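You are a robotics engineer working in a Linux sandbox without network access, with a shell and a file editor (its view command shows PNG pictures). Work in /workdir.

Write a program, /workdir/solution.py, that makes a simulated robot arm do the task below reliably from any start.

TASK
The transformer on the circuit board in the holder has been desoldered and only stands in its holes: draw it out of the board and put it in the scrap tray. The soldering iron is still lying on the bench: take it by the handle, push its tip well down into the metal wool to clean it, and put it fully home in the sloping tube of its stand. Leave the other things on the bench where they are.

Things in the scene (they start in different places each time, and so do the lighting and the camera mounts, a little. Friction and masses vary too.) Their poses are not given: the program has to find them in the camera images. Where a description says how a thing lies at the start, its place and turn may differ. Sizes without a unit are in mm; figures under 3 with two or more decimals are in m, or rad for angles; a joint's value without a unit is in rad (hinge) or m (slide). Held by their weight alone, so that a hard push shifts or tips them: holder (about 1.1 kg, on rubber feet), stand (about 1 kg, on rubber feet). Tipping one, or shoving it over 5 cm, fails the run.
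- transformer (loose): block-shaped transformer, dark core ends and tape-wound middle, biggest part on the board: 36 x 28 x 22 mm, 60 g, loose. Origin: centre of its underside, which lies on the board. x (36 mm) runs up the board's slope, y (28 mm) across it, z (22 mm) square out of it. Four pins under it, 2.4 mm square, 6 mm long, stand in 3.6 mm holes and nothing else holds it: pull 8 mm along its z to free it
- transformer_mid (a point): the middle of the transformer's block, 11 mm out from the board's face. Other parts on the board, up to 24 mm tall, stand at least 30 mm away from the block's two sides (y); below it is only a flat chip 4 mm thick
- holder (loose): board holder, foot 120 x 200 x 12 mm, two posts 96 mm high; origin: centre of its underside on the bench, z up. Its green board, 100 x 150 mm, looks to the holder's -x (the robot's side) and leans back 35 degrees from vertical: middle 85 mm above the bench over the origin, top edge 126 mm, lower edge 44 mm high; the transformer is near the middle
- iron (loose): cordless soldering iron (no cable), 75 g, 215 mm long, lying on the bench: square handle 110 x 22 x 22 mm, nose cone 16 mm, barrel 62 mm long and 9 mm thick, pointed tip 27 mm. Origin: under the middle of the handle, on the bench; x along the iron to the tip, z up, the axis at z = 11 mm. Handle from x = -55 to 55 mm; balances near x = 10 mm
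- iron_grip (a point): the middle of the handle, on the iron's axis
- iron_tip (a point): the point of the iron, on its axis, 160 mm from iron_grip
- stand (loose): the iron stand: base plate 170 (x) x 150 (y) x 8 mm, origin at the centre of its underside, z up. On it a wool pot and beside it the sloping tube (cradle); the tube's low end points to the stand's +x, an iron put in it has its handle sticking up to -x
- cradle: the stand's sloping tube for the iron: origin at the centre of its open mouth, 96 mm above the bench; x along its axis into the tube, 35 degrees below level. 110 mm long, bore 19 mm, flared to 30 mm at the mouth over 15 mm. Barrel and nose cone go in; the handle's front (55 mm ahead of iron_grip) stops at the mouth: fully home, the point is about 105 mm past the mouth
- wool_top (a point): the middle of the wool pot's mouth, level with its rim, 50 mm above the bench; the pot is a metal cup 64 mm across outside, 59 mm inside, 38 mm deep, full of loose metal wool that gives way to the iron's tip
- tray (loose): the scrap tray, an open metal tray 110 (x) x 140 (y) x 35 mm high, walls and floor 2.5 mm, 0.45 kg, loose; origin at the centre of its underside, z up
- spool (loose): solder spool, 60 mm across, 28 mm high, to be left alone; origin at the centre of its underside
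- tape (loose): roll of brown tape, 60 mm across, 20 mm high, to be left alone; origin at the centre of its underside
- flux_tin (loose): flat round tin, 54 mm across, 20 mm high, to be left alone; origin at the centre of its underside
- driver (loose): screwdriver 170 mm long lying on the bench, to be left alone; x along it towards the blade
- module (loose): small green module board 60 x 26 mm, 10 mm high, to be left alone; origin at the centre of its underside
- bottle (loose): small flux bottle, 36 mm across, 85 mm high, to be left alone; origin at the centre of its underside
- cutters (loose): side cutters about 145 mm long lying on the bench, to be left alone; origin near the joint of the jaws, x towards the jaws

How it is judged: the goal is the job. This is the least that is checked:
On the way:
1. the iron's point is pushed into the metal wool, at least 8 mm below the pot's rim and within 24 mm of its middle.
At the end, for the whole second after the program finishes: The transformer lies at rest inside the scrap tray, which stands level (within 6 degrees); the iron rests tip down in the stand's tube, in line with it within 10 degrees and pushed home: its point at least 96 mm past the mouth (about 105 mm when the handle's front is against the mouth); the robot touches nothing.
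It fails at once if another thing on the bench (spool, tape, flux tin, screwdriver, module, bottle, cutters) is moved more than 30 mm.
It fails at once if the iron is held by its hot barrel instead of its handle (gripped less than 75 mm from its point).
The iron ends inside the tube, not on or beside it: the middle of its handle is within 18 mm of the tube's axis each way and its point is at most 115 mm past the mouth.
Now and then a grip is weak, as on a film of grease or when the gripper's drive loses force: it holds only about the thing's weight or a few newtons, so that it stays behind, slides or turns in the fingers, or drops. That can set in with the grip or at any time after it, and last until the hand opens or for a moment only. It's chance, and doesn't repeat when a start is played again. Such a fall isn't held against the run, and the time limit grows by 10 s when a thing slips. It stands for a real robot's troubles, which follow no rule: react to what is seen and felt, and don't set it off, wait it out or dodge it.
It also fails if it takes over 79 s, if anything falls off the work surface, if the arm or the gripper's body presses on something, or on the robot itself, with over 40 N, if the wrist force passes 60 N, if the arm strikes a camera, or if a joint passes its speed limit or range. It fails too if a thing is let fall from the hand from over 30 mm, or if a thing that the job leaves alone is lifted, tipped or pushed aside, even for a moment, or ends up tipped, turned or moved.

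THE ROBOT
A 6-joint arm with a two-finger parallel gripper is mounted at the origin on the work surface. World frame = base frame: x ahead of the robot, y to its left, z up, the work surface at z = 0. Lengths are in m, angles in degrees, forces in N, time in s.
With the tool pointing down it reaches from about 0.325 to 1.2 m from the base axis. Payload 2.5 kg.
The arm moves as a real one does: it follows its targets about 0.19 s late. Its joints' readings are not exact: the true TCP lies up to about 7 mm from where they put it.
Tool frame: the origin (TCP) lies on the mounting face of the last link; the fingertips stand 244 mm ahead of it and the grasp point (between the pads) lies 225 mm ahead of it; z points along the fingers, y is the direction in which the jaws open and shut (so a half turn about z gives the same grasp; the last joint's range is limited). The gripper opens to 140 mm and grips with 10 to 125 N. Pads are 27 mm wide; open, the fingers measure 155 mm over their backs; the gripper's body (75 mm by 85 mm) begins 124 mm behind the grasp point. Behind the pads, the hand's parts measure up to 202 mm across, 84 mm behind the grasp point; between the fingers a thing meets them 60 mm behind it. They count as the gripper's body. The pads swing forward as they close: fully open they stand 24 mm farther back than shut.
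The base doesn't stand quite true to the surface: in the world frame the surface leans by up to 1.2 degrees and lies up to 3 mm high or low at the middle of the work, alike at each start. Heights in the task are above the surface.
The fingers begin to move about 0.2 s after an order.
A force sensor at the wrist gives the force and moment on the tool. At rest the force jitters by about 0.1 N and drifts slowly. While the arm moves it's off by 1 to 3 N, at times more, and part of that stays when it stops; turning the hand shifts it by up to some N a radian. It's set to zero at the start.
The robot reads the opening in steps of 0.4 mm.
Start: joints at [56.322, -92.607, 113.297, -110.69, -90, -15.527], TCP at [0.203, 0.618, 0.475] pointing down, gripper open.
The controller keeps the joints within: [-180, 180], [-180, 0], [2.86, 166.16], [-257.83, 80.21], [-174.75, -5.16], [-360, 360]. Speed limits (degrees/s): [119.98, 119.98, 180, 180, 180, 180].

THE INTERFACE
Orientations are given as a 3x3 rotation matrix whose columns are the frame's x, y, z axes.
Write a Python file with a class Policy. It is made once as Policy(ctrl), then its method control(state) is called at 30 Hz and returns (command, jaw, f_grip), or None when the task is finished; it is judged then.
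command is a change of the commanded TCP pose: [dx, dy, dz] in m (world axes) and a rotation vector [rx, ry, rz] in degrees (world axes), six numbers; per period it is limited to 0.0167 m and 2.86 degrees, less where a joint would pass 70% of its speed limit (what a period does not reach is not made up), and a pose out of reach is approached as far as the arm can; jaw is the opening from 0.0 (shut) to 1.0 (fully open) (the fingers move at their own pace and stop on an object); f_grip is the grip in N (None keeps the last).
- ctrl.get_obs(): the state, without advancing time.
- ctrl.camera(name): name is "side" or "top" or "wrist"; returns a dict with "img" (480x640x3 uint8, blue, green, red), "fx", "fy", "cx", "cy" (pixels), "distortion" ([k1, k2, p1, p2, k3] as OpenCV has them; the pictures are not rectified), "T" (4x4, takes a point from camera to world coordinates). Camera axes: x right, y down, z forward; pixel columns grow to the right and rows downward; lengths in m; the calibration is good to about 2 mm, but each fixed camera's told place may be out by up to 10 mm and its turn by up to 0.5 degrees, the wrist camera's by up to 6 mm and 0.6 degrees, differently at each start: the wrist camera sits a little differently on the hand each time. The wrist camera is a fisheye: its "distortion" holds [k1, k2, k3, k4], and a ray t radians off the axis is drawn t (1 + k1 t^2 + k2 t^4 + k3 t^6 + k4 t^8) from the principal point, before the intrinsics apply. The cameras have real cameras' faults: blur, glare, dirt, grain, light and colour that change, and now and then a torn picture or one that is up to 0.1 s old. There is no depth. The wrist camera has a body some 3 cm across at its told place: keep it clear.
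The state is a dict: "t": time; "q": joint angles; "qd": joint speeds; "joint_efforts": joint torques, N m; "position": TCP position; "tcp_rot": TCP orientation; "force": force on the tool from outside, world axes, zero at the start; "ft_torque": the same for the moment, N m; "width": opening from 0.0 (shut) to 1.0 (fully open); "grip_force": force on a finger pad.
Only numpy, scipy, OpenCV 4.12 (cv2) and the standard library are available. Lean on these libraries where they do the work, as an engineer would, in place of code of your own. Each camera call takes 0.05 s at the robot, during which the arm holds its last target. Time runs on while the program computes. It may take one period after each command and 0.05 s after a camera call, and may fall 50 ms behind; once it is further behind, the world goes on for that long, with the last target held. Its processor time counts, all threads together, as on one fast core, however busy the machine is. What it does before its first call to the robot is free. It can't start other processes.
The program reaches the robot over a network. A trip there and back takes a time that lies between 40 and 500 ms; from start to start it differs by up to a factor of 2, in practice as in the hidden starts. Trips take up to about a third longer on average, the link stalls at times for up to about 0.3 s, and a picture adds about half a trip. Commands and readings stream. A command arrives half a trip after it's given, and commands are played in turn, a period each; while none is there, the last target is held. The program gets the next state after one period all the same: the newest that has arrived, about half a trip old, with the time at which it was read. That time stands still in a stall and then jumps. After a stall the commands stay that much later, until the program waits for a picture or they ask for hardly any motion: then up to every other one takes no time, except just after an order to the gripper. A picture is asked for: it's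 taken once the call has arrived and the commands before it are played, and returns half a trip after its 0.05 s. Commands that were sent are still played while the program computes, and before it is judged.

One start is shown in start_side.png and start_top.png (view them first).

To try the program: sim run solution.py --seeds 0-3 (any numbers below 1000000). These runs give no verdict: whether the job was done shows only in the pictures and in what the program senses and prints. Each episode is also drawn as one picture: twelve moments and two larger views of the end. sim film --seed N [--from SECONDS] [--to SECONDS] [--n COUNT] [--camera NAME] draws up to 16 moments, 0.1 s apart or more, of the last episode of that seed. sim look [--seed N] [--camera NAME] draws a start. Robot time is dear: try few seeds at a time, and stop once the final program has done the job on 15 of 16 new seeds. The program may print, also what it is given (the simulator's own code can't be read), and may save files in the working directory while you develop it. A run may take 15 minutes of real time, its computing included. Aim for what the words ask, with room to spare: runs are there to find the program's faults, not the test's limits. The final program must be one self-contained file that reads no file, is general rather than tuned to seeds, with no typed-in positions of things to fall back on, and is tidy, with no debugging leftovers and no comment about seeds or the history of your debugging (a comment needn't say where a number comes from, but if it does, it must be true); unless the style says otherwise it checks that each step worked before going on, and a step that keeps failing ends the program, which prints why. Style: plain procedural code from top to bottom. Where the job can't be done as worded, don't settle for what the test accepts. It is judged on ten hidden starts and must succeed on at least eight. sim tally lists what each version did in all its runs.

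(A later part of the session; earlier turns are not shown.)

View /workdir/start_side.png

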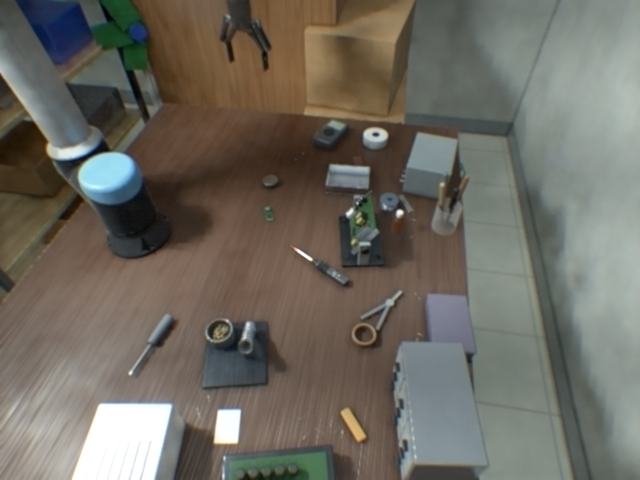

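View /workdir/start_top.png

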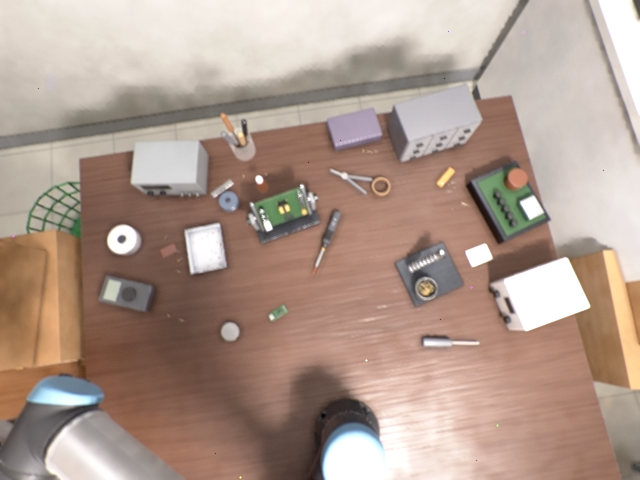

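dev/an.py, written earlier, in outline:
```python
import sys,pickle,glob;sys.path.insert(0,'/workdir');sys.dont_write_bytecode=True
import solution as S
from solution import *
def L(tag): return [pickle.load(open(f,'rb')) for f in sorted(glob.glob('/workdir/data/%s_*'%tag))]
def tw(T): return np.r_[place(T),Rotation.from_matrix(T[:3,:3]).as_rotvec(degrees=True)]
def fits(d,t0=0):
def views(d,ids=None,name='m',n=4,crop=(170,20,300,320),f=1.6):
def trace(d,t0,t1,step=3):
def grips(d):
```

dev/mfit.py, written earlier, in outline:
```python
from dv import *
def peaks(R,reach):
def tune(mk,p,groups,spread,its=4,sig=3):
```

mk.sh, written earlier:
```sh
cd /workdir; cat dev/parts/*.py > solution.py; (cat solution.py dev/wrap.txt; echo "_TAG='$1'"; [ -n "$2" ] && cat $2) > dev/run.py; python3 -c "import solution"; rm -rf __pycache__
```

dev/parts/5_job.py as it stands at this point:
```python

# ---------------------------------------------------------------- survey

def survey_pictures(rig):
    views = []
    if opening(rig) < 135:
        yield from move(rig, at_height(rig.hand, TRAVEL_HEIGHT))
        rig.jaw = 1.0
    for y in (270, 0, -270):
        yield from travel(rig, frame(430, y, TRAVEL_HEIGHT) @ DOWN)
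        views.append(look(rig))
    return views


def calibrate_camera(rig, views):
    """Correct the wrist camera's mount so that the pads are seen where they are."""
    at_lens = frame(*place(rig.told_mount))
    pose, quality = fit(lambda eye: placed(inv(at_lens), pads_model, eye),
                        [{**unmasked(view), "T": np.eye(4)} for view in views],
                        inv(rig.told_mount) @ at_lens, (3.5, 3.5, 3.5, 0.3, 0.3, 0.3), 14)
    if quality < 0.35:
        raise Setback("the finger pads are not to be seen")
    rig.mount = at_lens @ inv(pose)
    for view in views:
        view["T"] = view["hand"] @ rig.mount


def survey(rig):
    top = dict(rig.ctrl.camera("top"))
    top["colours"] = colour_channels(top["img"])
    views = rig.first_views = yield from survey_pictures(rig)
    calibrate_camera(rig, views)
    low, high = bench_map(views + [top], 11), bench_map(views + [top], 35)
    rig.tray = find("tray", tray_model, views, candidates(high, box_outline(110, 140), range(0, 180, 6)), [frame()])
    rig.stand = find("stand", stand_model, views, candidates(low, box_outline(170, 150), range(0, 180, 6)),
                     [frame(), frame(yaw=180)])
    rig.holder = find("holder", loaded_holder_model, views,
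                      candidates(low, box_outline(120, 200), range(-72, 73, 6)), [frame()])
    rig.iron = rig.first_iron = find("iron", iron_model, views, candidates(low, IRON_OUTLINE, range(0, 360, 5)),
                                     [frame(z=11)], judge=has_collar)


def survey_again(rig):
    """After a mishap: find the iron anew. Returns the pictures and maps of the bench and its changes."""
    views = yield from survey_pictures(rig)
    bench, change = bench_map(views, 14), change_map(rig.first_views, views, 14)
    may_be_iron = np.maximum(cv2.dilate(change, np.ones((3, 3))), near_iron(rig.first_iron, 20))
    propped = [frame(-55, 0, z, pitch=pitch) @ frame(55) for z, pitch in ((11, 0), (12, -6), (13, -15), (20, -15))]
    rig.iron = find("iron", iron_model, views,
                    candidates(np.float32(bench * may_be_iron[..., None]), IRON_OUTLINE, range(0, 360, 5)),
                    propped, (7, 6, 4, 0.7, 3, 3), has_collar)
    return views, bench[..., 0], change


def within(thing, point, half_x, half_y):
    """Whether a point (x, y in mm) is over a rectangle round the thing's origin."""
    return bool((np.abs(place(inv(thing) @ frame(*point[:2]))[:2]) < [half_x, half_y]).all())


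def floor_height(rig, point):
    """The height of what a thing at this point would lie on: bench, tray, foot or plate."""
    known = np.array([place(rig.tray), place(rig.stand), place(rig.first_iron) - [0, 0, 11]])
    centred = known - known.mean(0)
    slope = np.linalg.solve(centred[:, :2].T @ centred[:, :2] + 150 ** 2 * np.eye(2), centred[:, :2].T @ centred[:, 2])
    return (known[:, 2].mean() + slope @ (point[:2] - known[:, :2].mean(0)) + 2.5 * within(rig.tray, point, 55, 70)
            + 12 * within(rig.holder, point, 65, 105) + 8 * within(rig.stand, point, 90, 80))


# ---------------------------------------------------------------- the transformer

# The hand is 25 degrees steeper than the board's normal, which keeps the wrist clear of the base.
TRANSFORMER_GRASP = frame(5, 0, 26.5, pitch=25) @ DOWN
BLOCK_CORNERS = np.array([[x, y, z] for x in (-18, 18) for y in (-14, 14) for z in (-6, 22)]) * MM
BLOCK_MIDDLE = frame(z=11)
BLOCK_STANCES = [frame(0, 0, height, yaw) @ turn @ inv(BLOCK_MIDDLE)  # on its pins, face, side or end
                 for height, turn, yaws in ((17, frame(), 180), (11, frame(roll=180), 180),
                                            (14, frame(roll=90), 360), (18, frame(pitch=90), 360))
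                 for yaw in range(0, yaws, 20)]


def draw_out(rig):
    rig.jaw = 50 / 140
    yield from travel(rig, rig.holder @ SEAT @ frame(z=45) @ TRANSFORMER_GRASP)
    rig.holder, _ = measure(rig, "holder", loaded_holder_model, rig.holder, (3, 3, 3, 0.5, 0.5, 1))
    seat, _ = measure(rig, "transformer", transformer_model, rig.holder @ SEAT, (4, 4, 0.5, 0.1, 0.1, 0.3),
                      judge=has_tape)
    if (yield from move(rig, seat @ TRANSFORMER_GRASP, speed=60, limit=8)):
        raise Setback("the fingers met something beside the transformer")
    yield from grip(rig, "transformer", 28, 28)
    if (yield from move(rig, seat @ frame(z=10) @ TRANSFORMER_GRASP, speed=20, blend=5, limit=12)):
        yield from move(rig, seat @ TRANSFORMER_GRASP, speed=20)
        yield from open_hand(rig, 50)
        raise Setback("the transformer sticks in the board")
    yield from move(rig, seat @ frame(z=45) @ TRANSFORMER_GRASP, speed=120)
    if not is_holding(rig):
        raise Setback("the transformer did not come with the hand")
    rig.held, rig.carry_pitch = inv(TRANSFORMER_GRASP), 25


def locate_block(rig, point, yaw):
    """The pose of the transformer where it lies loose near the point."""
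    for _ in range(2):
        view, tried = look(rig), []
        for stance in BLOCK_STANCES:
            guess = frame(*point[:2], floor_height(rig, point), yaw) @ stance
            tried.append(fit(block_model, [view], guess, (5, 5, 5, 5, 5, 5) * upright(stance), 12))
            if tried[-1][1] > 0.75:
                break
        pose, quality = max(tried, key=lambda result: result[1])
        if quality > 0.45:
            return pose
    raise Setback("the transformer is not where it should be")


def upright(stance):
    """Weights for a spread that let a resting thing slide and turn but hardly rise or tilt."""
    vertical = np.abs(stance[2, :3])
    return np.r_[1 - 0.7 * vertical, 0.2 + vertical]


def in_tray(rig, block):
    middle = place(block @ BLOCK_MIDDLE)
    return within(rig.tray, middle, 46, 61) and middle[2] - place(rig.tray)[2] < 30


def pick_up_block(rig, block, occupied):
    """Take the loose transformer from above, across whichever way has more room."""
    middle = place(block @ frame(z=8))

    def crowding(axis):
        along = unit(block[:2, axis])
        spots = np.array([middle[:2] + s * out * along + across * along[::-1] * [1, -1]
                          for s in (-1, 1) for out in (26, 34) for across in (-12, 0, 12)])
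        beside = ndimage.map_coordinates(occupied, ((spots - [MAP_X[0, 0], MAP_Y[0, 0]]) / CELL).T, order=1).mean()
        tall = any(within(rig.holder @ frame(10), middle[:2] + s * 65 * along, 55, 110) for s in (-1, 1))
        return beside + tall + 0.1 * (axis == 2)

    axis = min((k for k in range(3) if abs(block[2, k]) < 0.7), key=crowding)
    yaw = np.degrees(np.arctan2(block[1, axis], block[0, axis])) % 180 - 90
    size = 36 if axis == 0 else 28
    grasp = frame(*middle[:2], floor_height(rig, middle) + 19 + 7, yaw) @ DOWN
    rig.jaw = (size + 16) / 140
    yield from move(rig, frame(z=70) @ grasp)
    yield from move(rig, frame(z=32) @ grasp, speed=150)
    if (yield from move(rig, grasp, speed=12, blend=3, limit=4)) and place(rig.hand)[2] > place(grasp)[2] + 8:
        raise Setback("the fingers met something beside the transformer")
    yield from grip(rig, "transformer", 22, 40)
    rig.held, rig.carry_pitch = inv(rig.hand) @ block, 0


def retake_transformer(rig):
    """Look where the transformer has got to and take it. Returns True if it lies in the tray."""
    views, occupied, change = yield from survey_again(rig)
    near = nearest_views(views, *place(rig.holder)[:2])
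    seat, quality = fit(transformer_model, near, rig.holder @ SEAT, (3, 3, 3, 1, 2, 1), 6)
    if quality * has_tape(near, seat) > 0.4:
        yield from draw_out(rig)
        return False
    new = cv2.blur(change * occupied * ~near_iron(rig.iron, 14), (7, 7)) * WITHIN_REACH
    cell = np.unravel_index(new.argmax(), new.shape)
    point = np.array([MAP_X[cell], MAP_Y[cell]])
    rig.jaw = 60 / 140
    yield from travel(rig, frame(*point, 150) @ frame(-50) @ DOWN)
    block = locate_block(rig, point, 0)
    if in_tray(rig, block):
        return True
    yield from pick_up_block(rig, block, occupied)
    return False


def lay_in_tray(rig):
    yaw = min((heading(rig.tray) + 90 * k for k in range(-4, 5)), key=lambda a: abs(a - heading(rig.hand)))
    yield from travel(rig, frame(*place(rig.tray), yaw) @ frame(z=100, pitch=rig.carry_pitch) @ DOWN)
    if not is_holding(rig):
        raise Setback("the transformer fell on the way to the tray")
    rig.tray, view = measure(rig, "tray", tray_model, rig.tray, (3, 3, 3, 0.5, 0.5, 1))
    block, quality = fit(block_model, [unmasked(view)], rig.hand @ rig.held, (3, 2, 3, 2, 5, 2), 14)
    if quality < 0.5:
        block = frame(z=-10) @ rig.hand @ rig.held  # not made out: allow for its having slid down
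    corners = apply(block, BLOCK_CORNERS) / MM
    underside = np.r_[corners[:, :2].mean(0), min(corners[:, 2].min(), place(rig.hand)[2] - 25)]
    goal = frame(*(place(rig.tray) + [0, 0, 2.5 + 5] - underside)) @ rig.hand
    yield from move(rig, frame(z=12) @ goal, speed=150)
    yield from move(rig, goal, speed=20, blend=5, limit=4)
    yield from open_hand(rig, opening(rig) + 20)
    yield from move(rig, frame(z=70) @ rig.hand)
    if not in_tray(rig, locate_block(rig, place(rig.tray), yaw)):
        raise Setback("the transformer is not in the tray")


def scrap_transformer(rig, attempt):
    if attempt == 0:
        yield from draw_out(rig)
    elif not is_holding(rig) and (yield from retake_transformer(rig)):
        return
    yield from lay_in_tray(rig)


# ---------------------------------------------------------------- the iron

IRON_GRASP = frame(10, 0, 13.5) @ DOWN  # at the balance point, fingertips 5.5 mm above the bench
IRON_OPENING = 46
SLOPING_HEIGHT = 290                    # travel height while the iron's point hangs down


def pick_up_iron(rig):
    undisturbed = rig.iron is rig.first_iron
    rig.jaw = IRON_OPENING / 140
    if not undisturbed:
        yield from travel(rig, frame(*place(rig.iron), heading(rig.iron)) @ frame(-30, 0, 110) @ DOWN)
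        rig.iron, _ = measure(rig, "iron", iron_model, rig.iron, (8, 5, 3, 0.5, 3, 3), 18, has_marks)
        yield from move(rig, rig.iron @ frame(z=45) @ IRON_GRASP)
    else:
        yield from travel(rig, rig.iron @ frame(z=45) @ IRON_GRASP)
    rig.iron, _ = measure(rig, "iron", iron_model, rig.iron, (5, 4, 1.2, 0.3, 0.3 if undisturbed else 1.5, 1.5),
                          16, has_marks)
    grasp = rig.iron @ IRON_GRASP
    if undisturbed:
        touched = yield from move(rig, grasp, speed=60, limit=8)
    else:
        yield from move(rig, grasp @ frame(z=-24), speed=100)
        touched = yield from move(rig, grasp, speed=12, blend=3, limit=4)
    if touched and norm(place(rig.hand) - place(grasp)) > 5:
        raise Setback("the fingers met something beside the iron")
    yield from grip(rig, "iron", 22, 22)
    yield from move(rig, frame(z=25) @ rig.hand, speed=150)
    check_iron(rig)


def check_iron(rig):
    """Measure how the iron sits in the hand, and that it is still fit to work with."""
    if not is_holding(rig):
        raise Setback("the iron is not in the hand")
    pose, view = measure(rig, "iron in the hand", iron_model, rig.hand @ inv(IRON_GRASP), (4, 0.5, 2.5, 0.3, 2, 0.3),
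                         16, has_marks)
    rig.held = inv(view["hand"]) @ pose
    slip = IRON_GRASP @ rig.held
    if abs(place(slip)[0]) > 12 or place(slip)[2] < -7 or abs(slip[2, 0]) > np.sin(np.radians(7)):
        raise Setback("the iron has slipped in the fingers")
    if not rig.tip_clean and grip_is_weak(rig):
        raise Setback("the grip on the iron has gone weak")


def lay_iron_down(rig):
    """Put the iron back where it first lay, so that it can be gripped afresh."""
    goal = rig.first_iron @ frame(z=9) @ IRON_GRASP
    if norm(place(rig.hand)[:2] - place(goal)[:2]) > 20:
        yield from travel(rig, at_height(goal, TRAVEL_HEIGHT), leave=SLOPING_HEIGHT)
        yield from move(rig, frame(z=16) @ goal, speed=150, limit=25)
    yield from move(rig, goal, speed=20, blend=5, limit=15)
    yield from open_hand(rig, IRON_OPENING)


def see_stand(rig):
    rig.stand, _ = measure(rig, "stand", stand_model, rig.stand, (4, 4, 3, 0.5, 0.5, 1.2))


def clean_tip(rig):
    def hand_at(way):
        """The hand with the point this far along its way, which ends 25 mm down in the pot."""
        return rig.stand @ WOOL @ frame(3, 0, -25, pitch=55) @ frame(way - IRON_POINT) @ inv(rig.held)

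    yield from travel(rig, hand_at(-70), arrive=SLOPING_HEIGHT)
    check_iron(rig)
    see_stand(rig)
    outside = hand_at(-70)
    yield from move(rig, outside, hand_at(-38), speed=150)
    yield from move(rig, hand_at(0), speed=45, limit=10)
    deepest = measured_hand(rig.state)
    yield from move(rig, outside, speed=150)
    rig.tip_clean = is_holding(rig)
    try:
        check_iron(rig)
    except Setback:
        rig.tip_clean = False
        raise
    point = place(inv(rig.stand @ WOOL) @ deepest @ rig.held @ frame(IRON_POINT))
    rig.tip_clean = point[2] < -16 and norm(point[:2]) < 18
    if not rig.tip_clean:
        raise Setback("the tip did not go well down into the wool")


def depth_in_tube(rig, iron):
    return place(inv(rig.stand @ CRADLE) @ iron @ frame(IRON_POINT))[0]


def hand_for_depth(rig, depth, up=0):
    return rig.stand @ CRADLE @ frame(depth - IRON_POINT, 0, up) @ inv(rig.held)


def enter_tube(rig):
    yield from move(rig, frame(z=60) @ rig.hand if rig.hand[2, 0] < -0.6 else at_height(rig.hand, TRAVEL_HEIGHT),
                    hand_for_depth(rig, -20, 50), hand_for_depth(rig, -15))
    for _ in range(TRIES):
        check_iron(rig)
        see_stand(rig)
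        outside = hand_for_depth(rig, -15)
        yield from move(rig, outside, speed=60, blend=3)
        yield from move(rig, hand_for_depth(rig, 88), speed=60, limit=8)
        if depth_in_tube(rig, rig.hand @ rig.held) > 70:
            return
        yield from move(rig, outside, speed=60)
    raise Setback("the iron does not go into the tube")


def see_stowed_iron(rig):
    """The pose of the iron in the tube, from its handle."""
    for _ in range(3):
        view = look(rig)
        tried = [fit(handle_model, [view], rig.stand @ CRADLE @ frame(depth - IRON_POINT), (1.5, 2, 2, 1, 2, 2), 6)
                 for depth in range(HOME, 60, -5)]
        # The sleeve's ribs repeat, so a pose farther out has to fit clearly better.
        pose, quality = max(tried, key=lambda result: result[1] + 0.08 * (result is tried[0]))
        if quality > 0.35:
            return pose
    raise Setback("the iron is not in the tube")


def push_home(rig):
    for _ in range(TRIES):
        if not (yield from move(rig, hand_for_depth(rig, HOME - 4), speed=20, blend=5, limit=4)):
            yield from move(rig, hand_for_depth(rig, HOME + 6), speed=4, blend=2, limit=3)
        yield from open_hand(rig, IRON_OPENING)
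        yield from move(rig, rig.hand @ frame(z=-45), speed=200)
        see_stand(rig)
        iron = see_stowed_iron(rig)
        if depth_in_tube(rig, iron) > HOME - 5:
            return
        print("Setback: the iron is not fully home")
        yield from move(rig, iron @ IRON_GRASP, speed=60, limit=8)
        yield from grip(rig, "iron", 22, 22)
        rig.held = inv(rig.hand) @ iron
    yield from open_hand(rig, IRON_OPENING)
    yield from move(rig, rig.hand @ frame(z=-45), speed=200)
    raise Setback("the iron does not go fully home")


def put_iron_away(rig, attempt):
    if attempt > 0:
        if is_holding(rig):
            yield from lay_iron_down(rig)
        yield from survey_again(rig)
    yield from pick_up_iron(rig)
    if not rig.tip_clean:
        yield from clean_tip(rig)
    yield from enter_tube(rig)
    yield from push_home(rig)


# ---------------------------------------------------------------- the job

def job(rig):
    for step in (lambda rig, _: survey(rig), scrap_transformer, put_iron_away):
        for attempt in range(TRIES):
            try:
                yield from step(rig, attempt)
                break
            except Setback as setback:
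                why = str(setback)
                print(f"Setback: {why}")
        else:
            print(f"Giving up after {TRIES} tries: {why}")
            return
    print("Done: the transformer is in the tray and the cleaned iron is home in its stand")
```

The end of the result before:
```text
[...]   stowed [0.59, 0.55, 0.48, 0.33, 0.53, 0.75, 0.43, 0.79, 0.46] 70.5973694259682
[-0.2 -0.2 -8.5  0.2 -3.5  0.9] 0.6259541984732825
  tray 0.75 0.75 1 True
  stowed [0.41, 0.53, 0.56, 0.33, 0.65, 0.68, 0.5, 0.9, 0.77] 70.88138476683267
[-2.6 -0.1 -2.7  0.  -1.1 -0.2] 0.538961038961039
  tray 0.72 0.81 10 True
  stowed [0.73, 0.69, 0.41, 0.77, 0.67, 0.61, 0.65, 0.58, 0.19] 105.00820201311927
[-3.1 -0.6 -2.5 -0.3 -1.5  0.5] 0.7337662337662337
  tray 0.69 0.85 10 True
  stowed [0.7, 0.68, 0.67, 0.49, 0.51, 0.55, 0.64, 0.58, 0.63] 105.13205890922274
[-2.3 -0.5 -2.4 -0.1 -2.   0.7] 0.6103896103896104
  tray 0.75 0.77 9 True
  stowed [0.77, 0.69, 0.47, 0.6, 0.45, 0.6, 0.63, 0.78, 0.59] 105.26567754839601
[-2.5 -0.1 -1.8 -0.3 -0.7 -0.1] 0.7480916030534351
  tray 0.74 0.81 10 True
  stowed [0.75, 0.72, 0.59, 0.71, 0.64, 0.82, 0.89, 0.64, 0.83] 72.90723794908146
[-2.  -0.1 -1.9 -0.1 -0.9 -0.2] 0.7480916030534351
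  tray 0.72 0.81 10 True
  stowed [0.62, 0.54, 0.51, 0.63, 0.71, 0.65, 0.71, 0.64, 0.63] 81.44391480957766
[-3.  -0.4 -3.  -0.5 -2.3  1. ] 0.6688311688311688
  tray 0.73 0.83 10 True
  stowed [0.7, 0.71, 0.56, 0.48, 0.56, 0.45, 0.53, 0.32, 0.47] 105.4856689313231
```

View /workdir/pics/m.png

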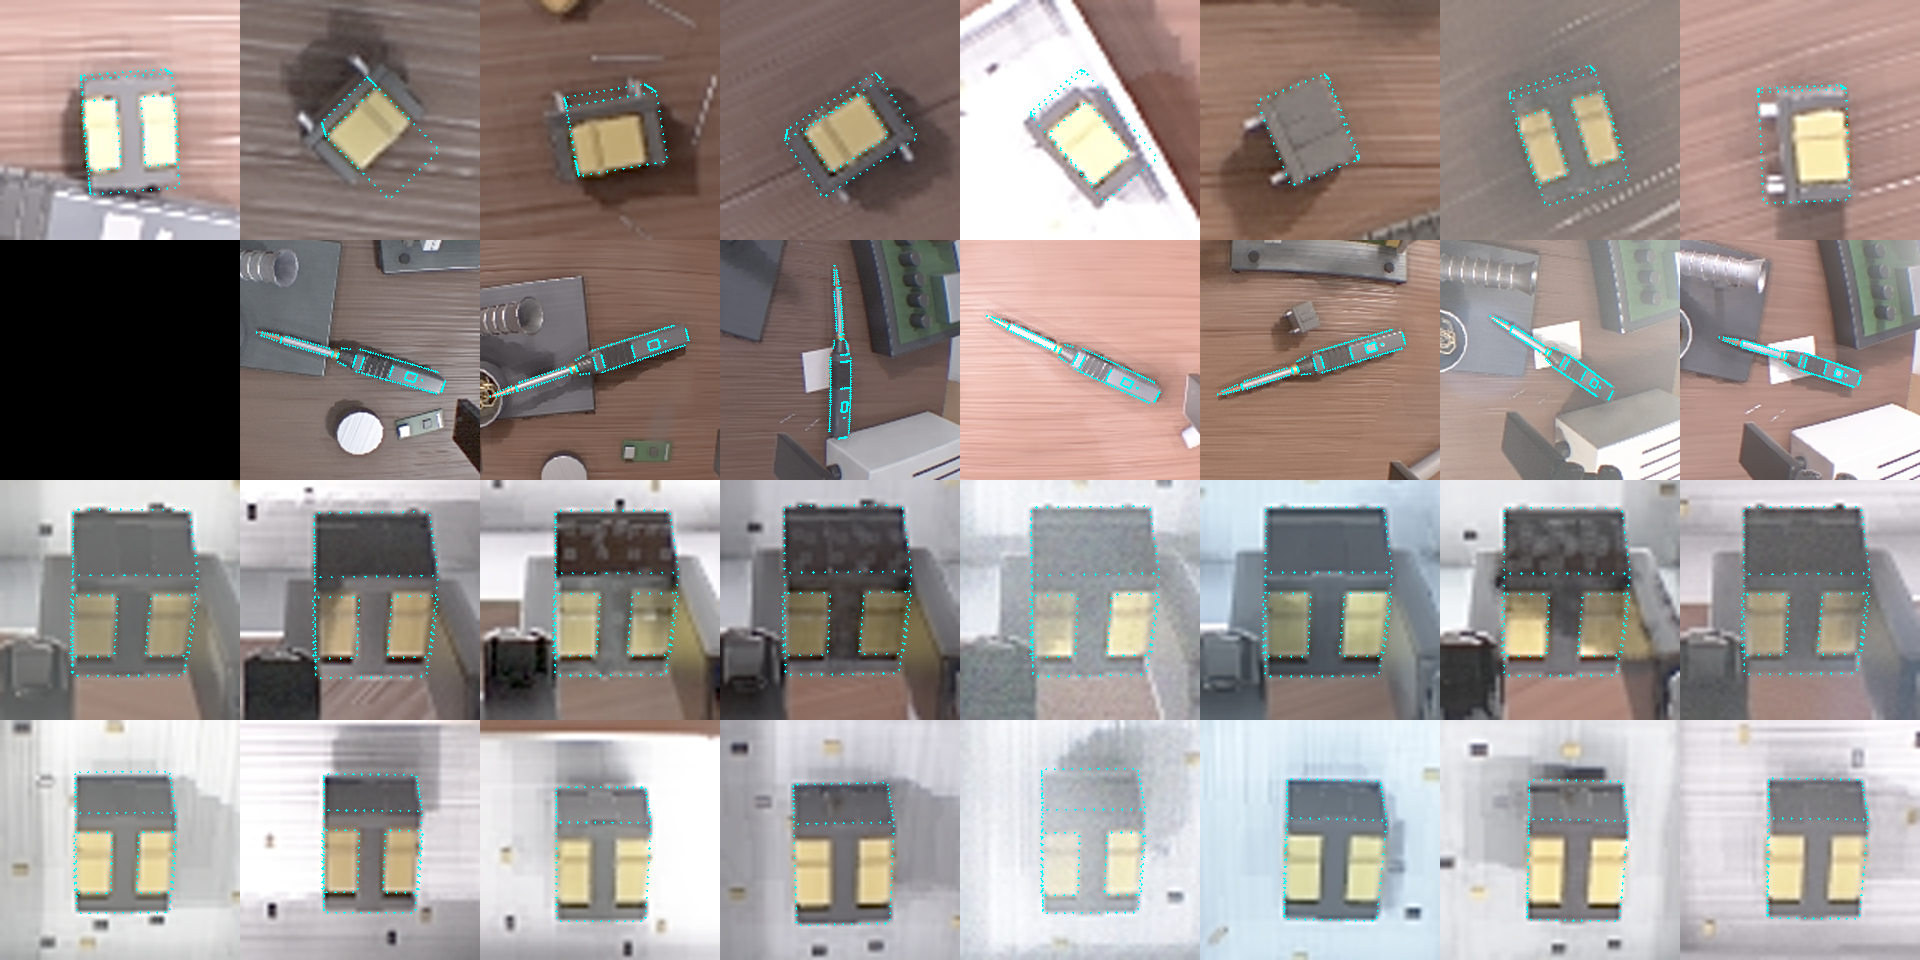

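```bash
cd /workdir/dev; cp t.py t_rec.py; python3 - <<'E'
p='parts/3_fit.py';s=open(p).read()
s+='''
def has_block_colours(view, block):
    """How well (0 to 1) yellow tape and grey core are where this pose of the transformer has them."""
    rays = unit(place(inv(block) @ view["T"]) - [0, 0, 11])
    faces = ((rays[2], [[x, y, 22] for x in (-15, -7, 0, 8, 15) for y in (-11, -7, 0, 7, 11)]),
             (abs(rays[1]), [[x, 14 * np.sign(rays[1]), z] for x in (-15, -7, 0, 8, 15) for z in (2, 9, 13, 17)]),
             (abs(rays[0]), [[18 * np.sign(rays[0]), y, z] for y in (-11, -4, 4, 11) for z in (3, 8, 14, 19)]),
             (-rays[2], [[x, y, 0] for x in (-8, 0, 8) for y in (-11, -4, 4, 11)]))
    points = np.array(max(faces, key=lambda face: face[0])[1], float)
    taped = (np.abs(points[:, 0]) < 11) & (np.abs(points[:, 1]) > 4) & (points[:, 2] > 5)
    pixels = project(view, apply(block, points * MM))
    around = cv2.getRectSubPix(view["colours"][..., 2].copy(), (50, 50), tuple(pixels.mean(0)))
    low, high = np.percentile(around, [2, 98])
    yellow = np.clip((sample(view["colours"], pixels[None])[0, :, 2] - low) / (high - low + 1e-6), 0, 1)
    return 1 - np.sqrt(np.mean((yellow - taped) ** 2))

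'''
open(p,'w').write(s)
p='parts/5_job.py';s=open(p).read()
s=s.replace('''            tried.append(fit(block_model, [view], guess, (5, 5, 5, 5, 5, 5) * upright(stance), 12))
            if tried[-1][1] > 0.75:
''','''            pose, quality = fit(block_model, [view], guess, 5 * upright(stance))
            tried.append((pose, quality * has_block_colours(view, pose)))
            if tried[-1][1] > 0.6:
''').replace('if quality > 0.45:\n            return pose\n    raise Setback("the transformer','if quality > 0.33:\n            return pose\n    raise Setback("the transformer')
s=s.replace('''        view = look(rig)
        tried = [fit(handle''','''        view = unmasked(look(rig))
        tried = [fit(handle''')
open(p,'w').write(s)
E
sh mk.sh f; cat > t.py <<'E'
import an
from mfit import *
S=an.S
def blk(eye,p):
    low,high=np.array([-p['hx'],-p['hy'],p['z0']]),np.array([p['hx'],p['hy'],p['z1']]);E=[]
    for i,j in((0,1),(0,2),(1,2)):
        for u,us in((low[i],eye[i]<low[i]),(high[i],eye[i]>high[i])):
            for v,vs in((low[j],eye[j]<low[j]),(high[j],eye[j]>high[j])):
                if us or vs:
                    e=np.array([low,high]);e[:,[i,j]]=u,v;E.append(line(*e,gap=2.47))
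    r=unit(eye-[0,0,11])
    if r[2]>.4: E+=[S.rectangle(-10.4,11.4,y,y+10.7,22,2.5) for y in(-14.5,3.8)]
    if abs(r[1])>.4: E.append(S.rectangle(p['sx0'],p['sx1'],p['sz0'],p['sz1'],14.5*np.sign(eye[1]),2.47)[:,[0,2,1,3,5,4,6]])
    return np.vstack(E)
p=dict(hx=18,hy=14,z0=0,z1=22,sx0=-10.4,sx1=11.4,sz0=5.5,sz1=21.5)
G=[]
for d in an.L('d')[3:]:
    v=d['views'][5];v['features']=S.colour_channels(v['img']);v['balls']=[]
    G.append([[v],v['hand']@inv(S.TRANSFORMER_GRASP)])
    v=d['views'][4];v['features']=S.colour_channels(v['img']);v['balls']=[]
    G.append([[v],[f for f in d['fits'] if f['ids']==[4]][0]['T']])
p=tune(blk,p,G,[.7,.7,.5,.5,1,.5],4,1.)
D=an.L('e');ims=[]
for k,(x,y,yaw) in {1:(0,0,0),2:(0,0,0),3:(0,0,0),7:(0,0,0)}.items():
    d=D[k];v=d['views'][d['tv'][3]];ims.append(ortho(v,frame([*np.array(d['spot'])*MM,{1:-.0036,2:-.0046,3:0,7:.0017}[k]]),-30,30,-30,30,28.5,8))
tile(ims,4,'m2')
E
python3 t.py; python3 t_rec.py | grep -v "^iron\|fallen"
```

View /workdir/pics/m2.png

View /workdir/pics/m.png

```text
{'hx': 17.3, 'hy': 13.9, 'z0': 0.5, 'z1': 22.1, 'sx0': -10.4, 'sx1': 11.4, 'sz0': 5.5, 'sz1': 21.5} 0.644
{'hx': 17.1, 'hy': 13.9, 'z0': 0.2, 'z1': 22.2, 'sx0': -10.4, 'sx1': 11.4, 'sz0': 5.5, 'sz1': 21.5} 0.69
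{'hx': 17.1, 'hy': 13.9, 'z0': 0.1, 'z1': 22.3, 'sx0': -10.4, 'sx1': 11.4, 'sz0': 5.5, 'sz1': 21.5} 0.685
{'hx': 17.0, 'hy': 13.9, 'z0': 0.1, 'z1': 22.3, 'sx0': -10.4, 'sx1': 11.4, 'sz0': 5.5, 'sz1': 21.5} 0.694
   block [585.3 -38.8  16. ] [0.76, 0.73, 0.69, 0.67, 0.65, 0.62] False -0.5 1.2s
   block [ 565.2 -350.1   10.2] [0.64, 0.63, 0.59, 0.52, 0.52, 0.5] False -3.6 0.9s
   block [ 647.7 -431.7    9.3] [0.7, 0.63, 0.6, 0.59, 0.57, 0.56] False -4.6 1.2s
   block [563.1  39.1  13.8] [0.67, 0.5, 0.49, 0.47, 0.46, 0.45] False 0.1 0.7s
   block [ 631.1 -346.6   14.2] [0.58, 0.57, 0.55, 0.55, 0.53, 0.53] True 0.3 1.2s
   block [533.7 -41.5  17.8] [0.82, 0.59, 0.59, 0.58, 0.52, 0.48] False -0.0 0.9s
   block [642.2 139.1  18. ] [0.73] False 1.5 0.0s
   block [535.6 209.1  15.4] [0.74, 0.69, 0.47, 0.46, 0.42, 0.42] False 1.7 0.7s
[-2.1 -0.1 -2.1 -0.1 -1.   0.3] 0.6428571428571429
  tray 0.74 0.74 1 True
  stowed [0.54, 0.37, 0.39, 0.39, 0.39, 0.38, 0.41, 0.37, 0.29] 105.58145606589952
[-0.2 -0.2 -8.5  0.2 -3.5  0.9] 0.6259541984732825
  tray 0.75 0.75 1 True
  stowed [0.54, 0.46, 0.44, 0.3, 0.39, 0.32, 0.3, 0.39, 0.39] 105.650673338224
[-2.6 -0.1 -2.7  0.  -1.1 -0.2] 0.538961038961039
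  tray 0.72 0.72 1 True
  stowed [0.56, 0.52, 0.44, 0.4, 0.49, 0.43, 0.5, 0.46, 0.33] 105.19818508822493
[-3.1 -0.6 -2.5 -0.3 -1.5  0.5] 0.7337662337662337
  tray 0.69 0.69 1 True
  stowed [0.6, 0.58, 0.55, 0.47, 0.46, 0.43, 0.49, 0.31, 0.32] 105.49521644552352
[-2.3 -0.5 -2.4 -0.1 -2.   0.7] 0.6103896103896104
  tray 0.75 0.75 1 True
  stowed [0.69, 0.7, 0.32, 0.32, 0.32, 0.35, 0.33, 0.29, 0.32] 105.39275389930769
[-2.5 -0.1 -1.8 -0.3 -0.7 -0.1] 0.7480916030534351
  tray 0.74 0.74 1 True
  stowed [0.73, 0.7, 0.5, 0.49, 0.46, 0.42, 0.49, 0.35, 0.25] 105.43600734482806
[-2.  -0.1 -1.9 -0.1 -0.9 -0.2] 0.7480916030534351
  tray 0.72 0.72 1 True
  stowed [0.56, 0.58, 0.4, 0.32, 0.47, 0.35, 0.3, 0.33, 0.38] 105.57171352074987
[-3.  -0.4 -3.  -0.5 -2.3  1. ] 0.6688311688311688
  tray 0.73 0.73 1 True
  stowed [0.56, 0.61, 0.39, 0.36, 0.38, 0.32, 0.39, 0.37, 0.23] 105.65511435915073
```

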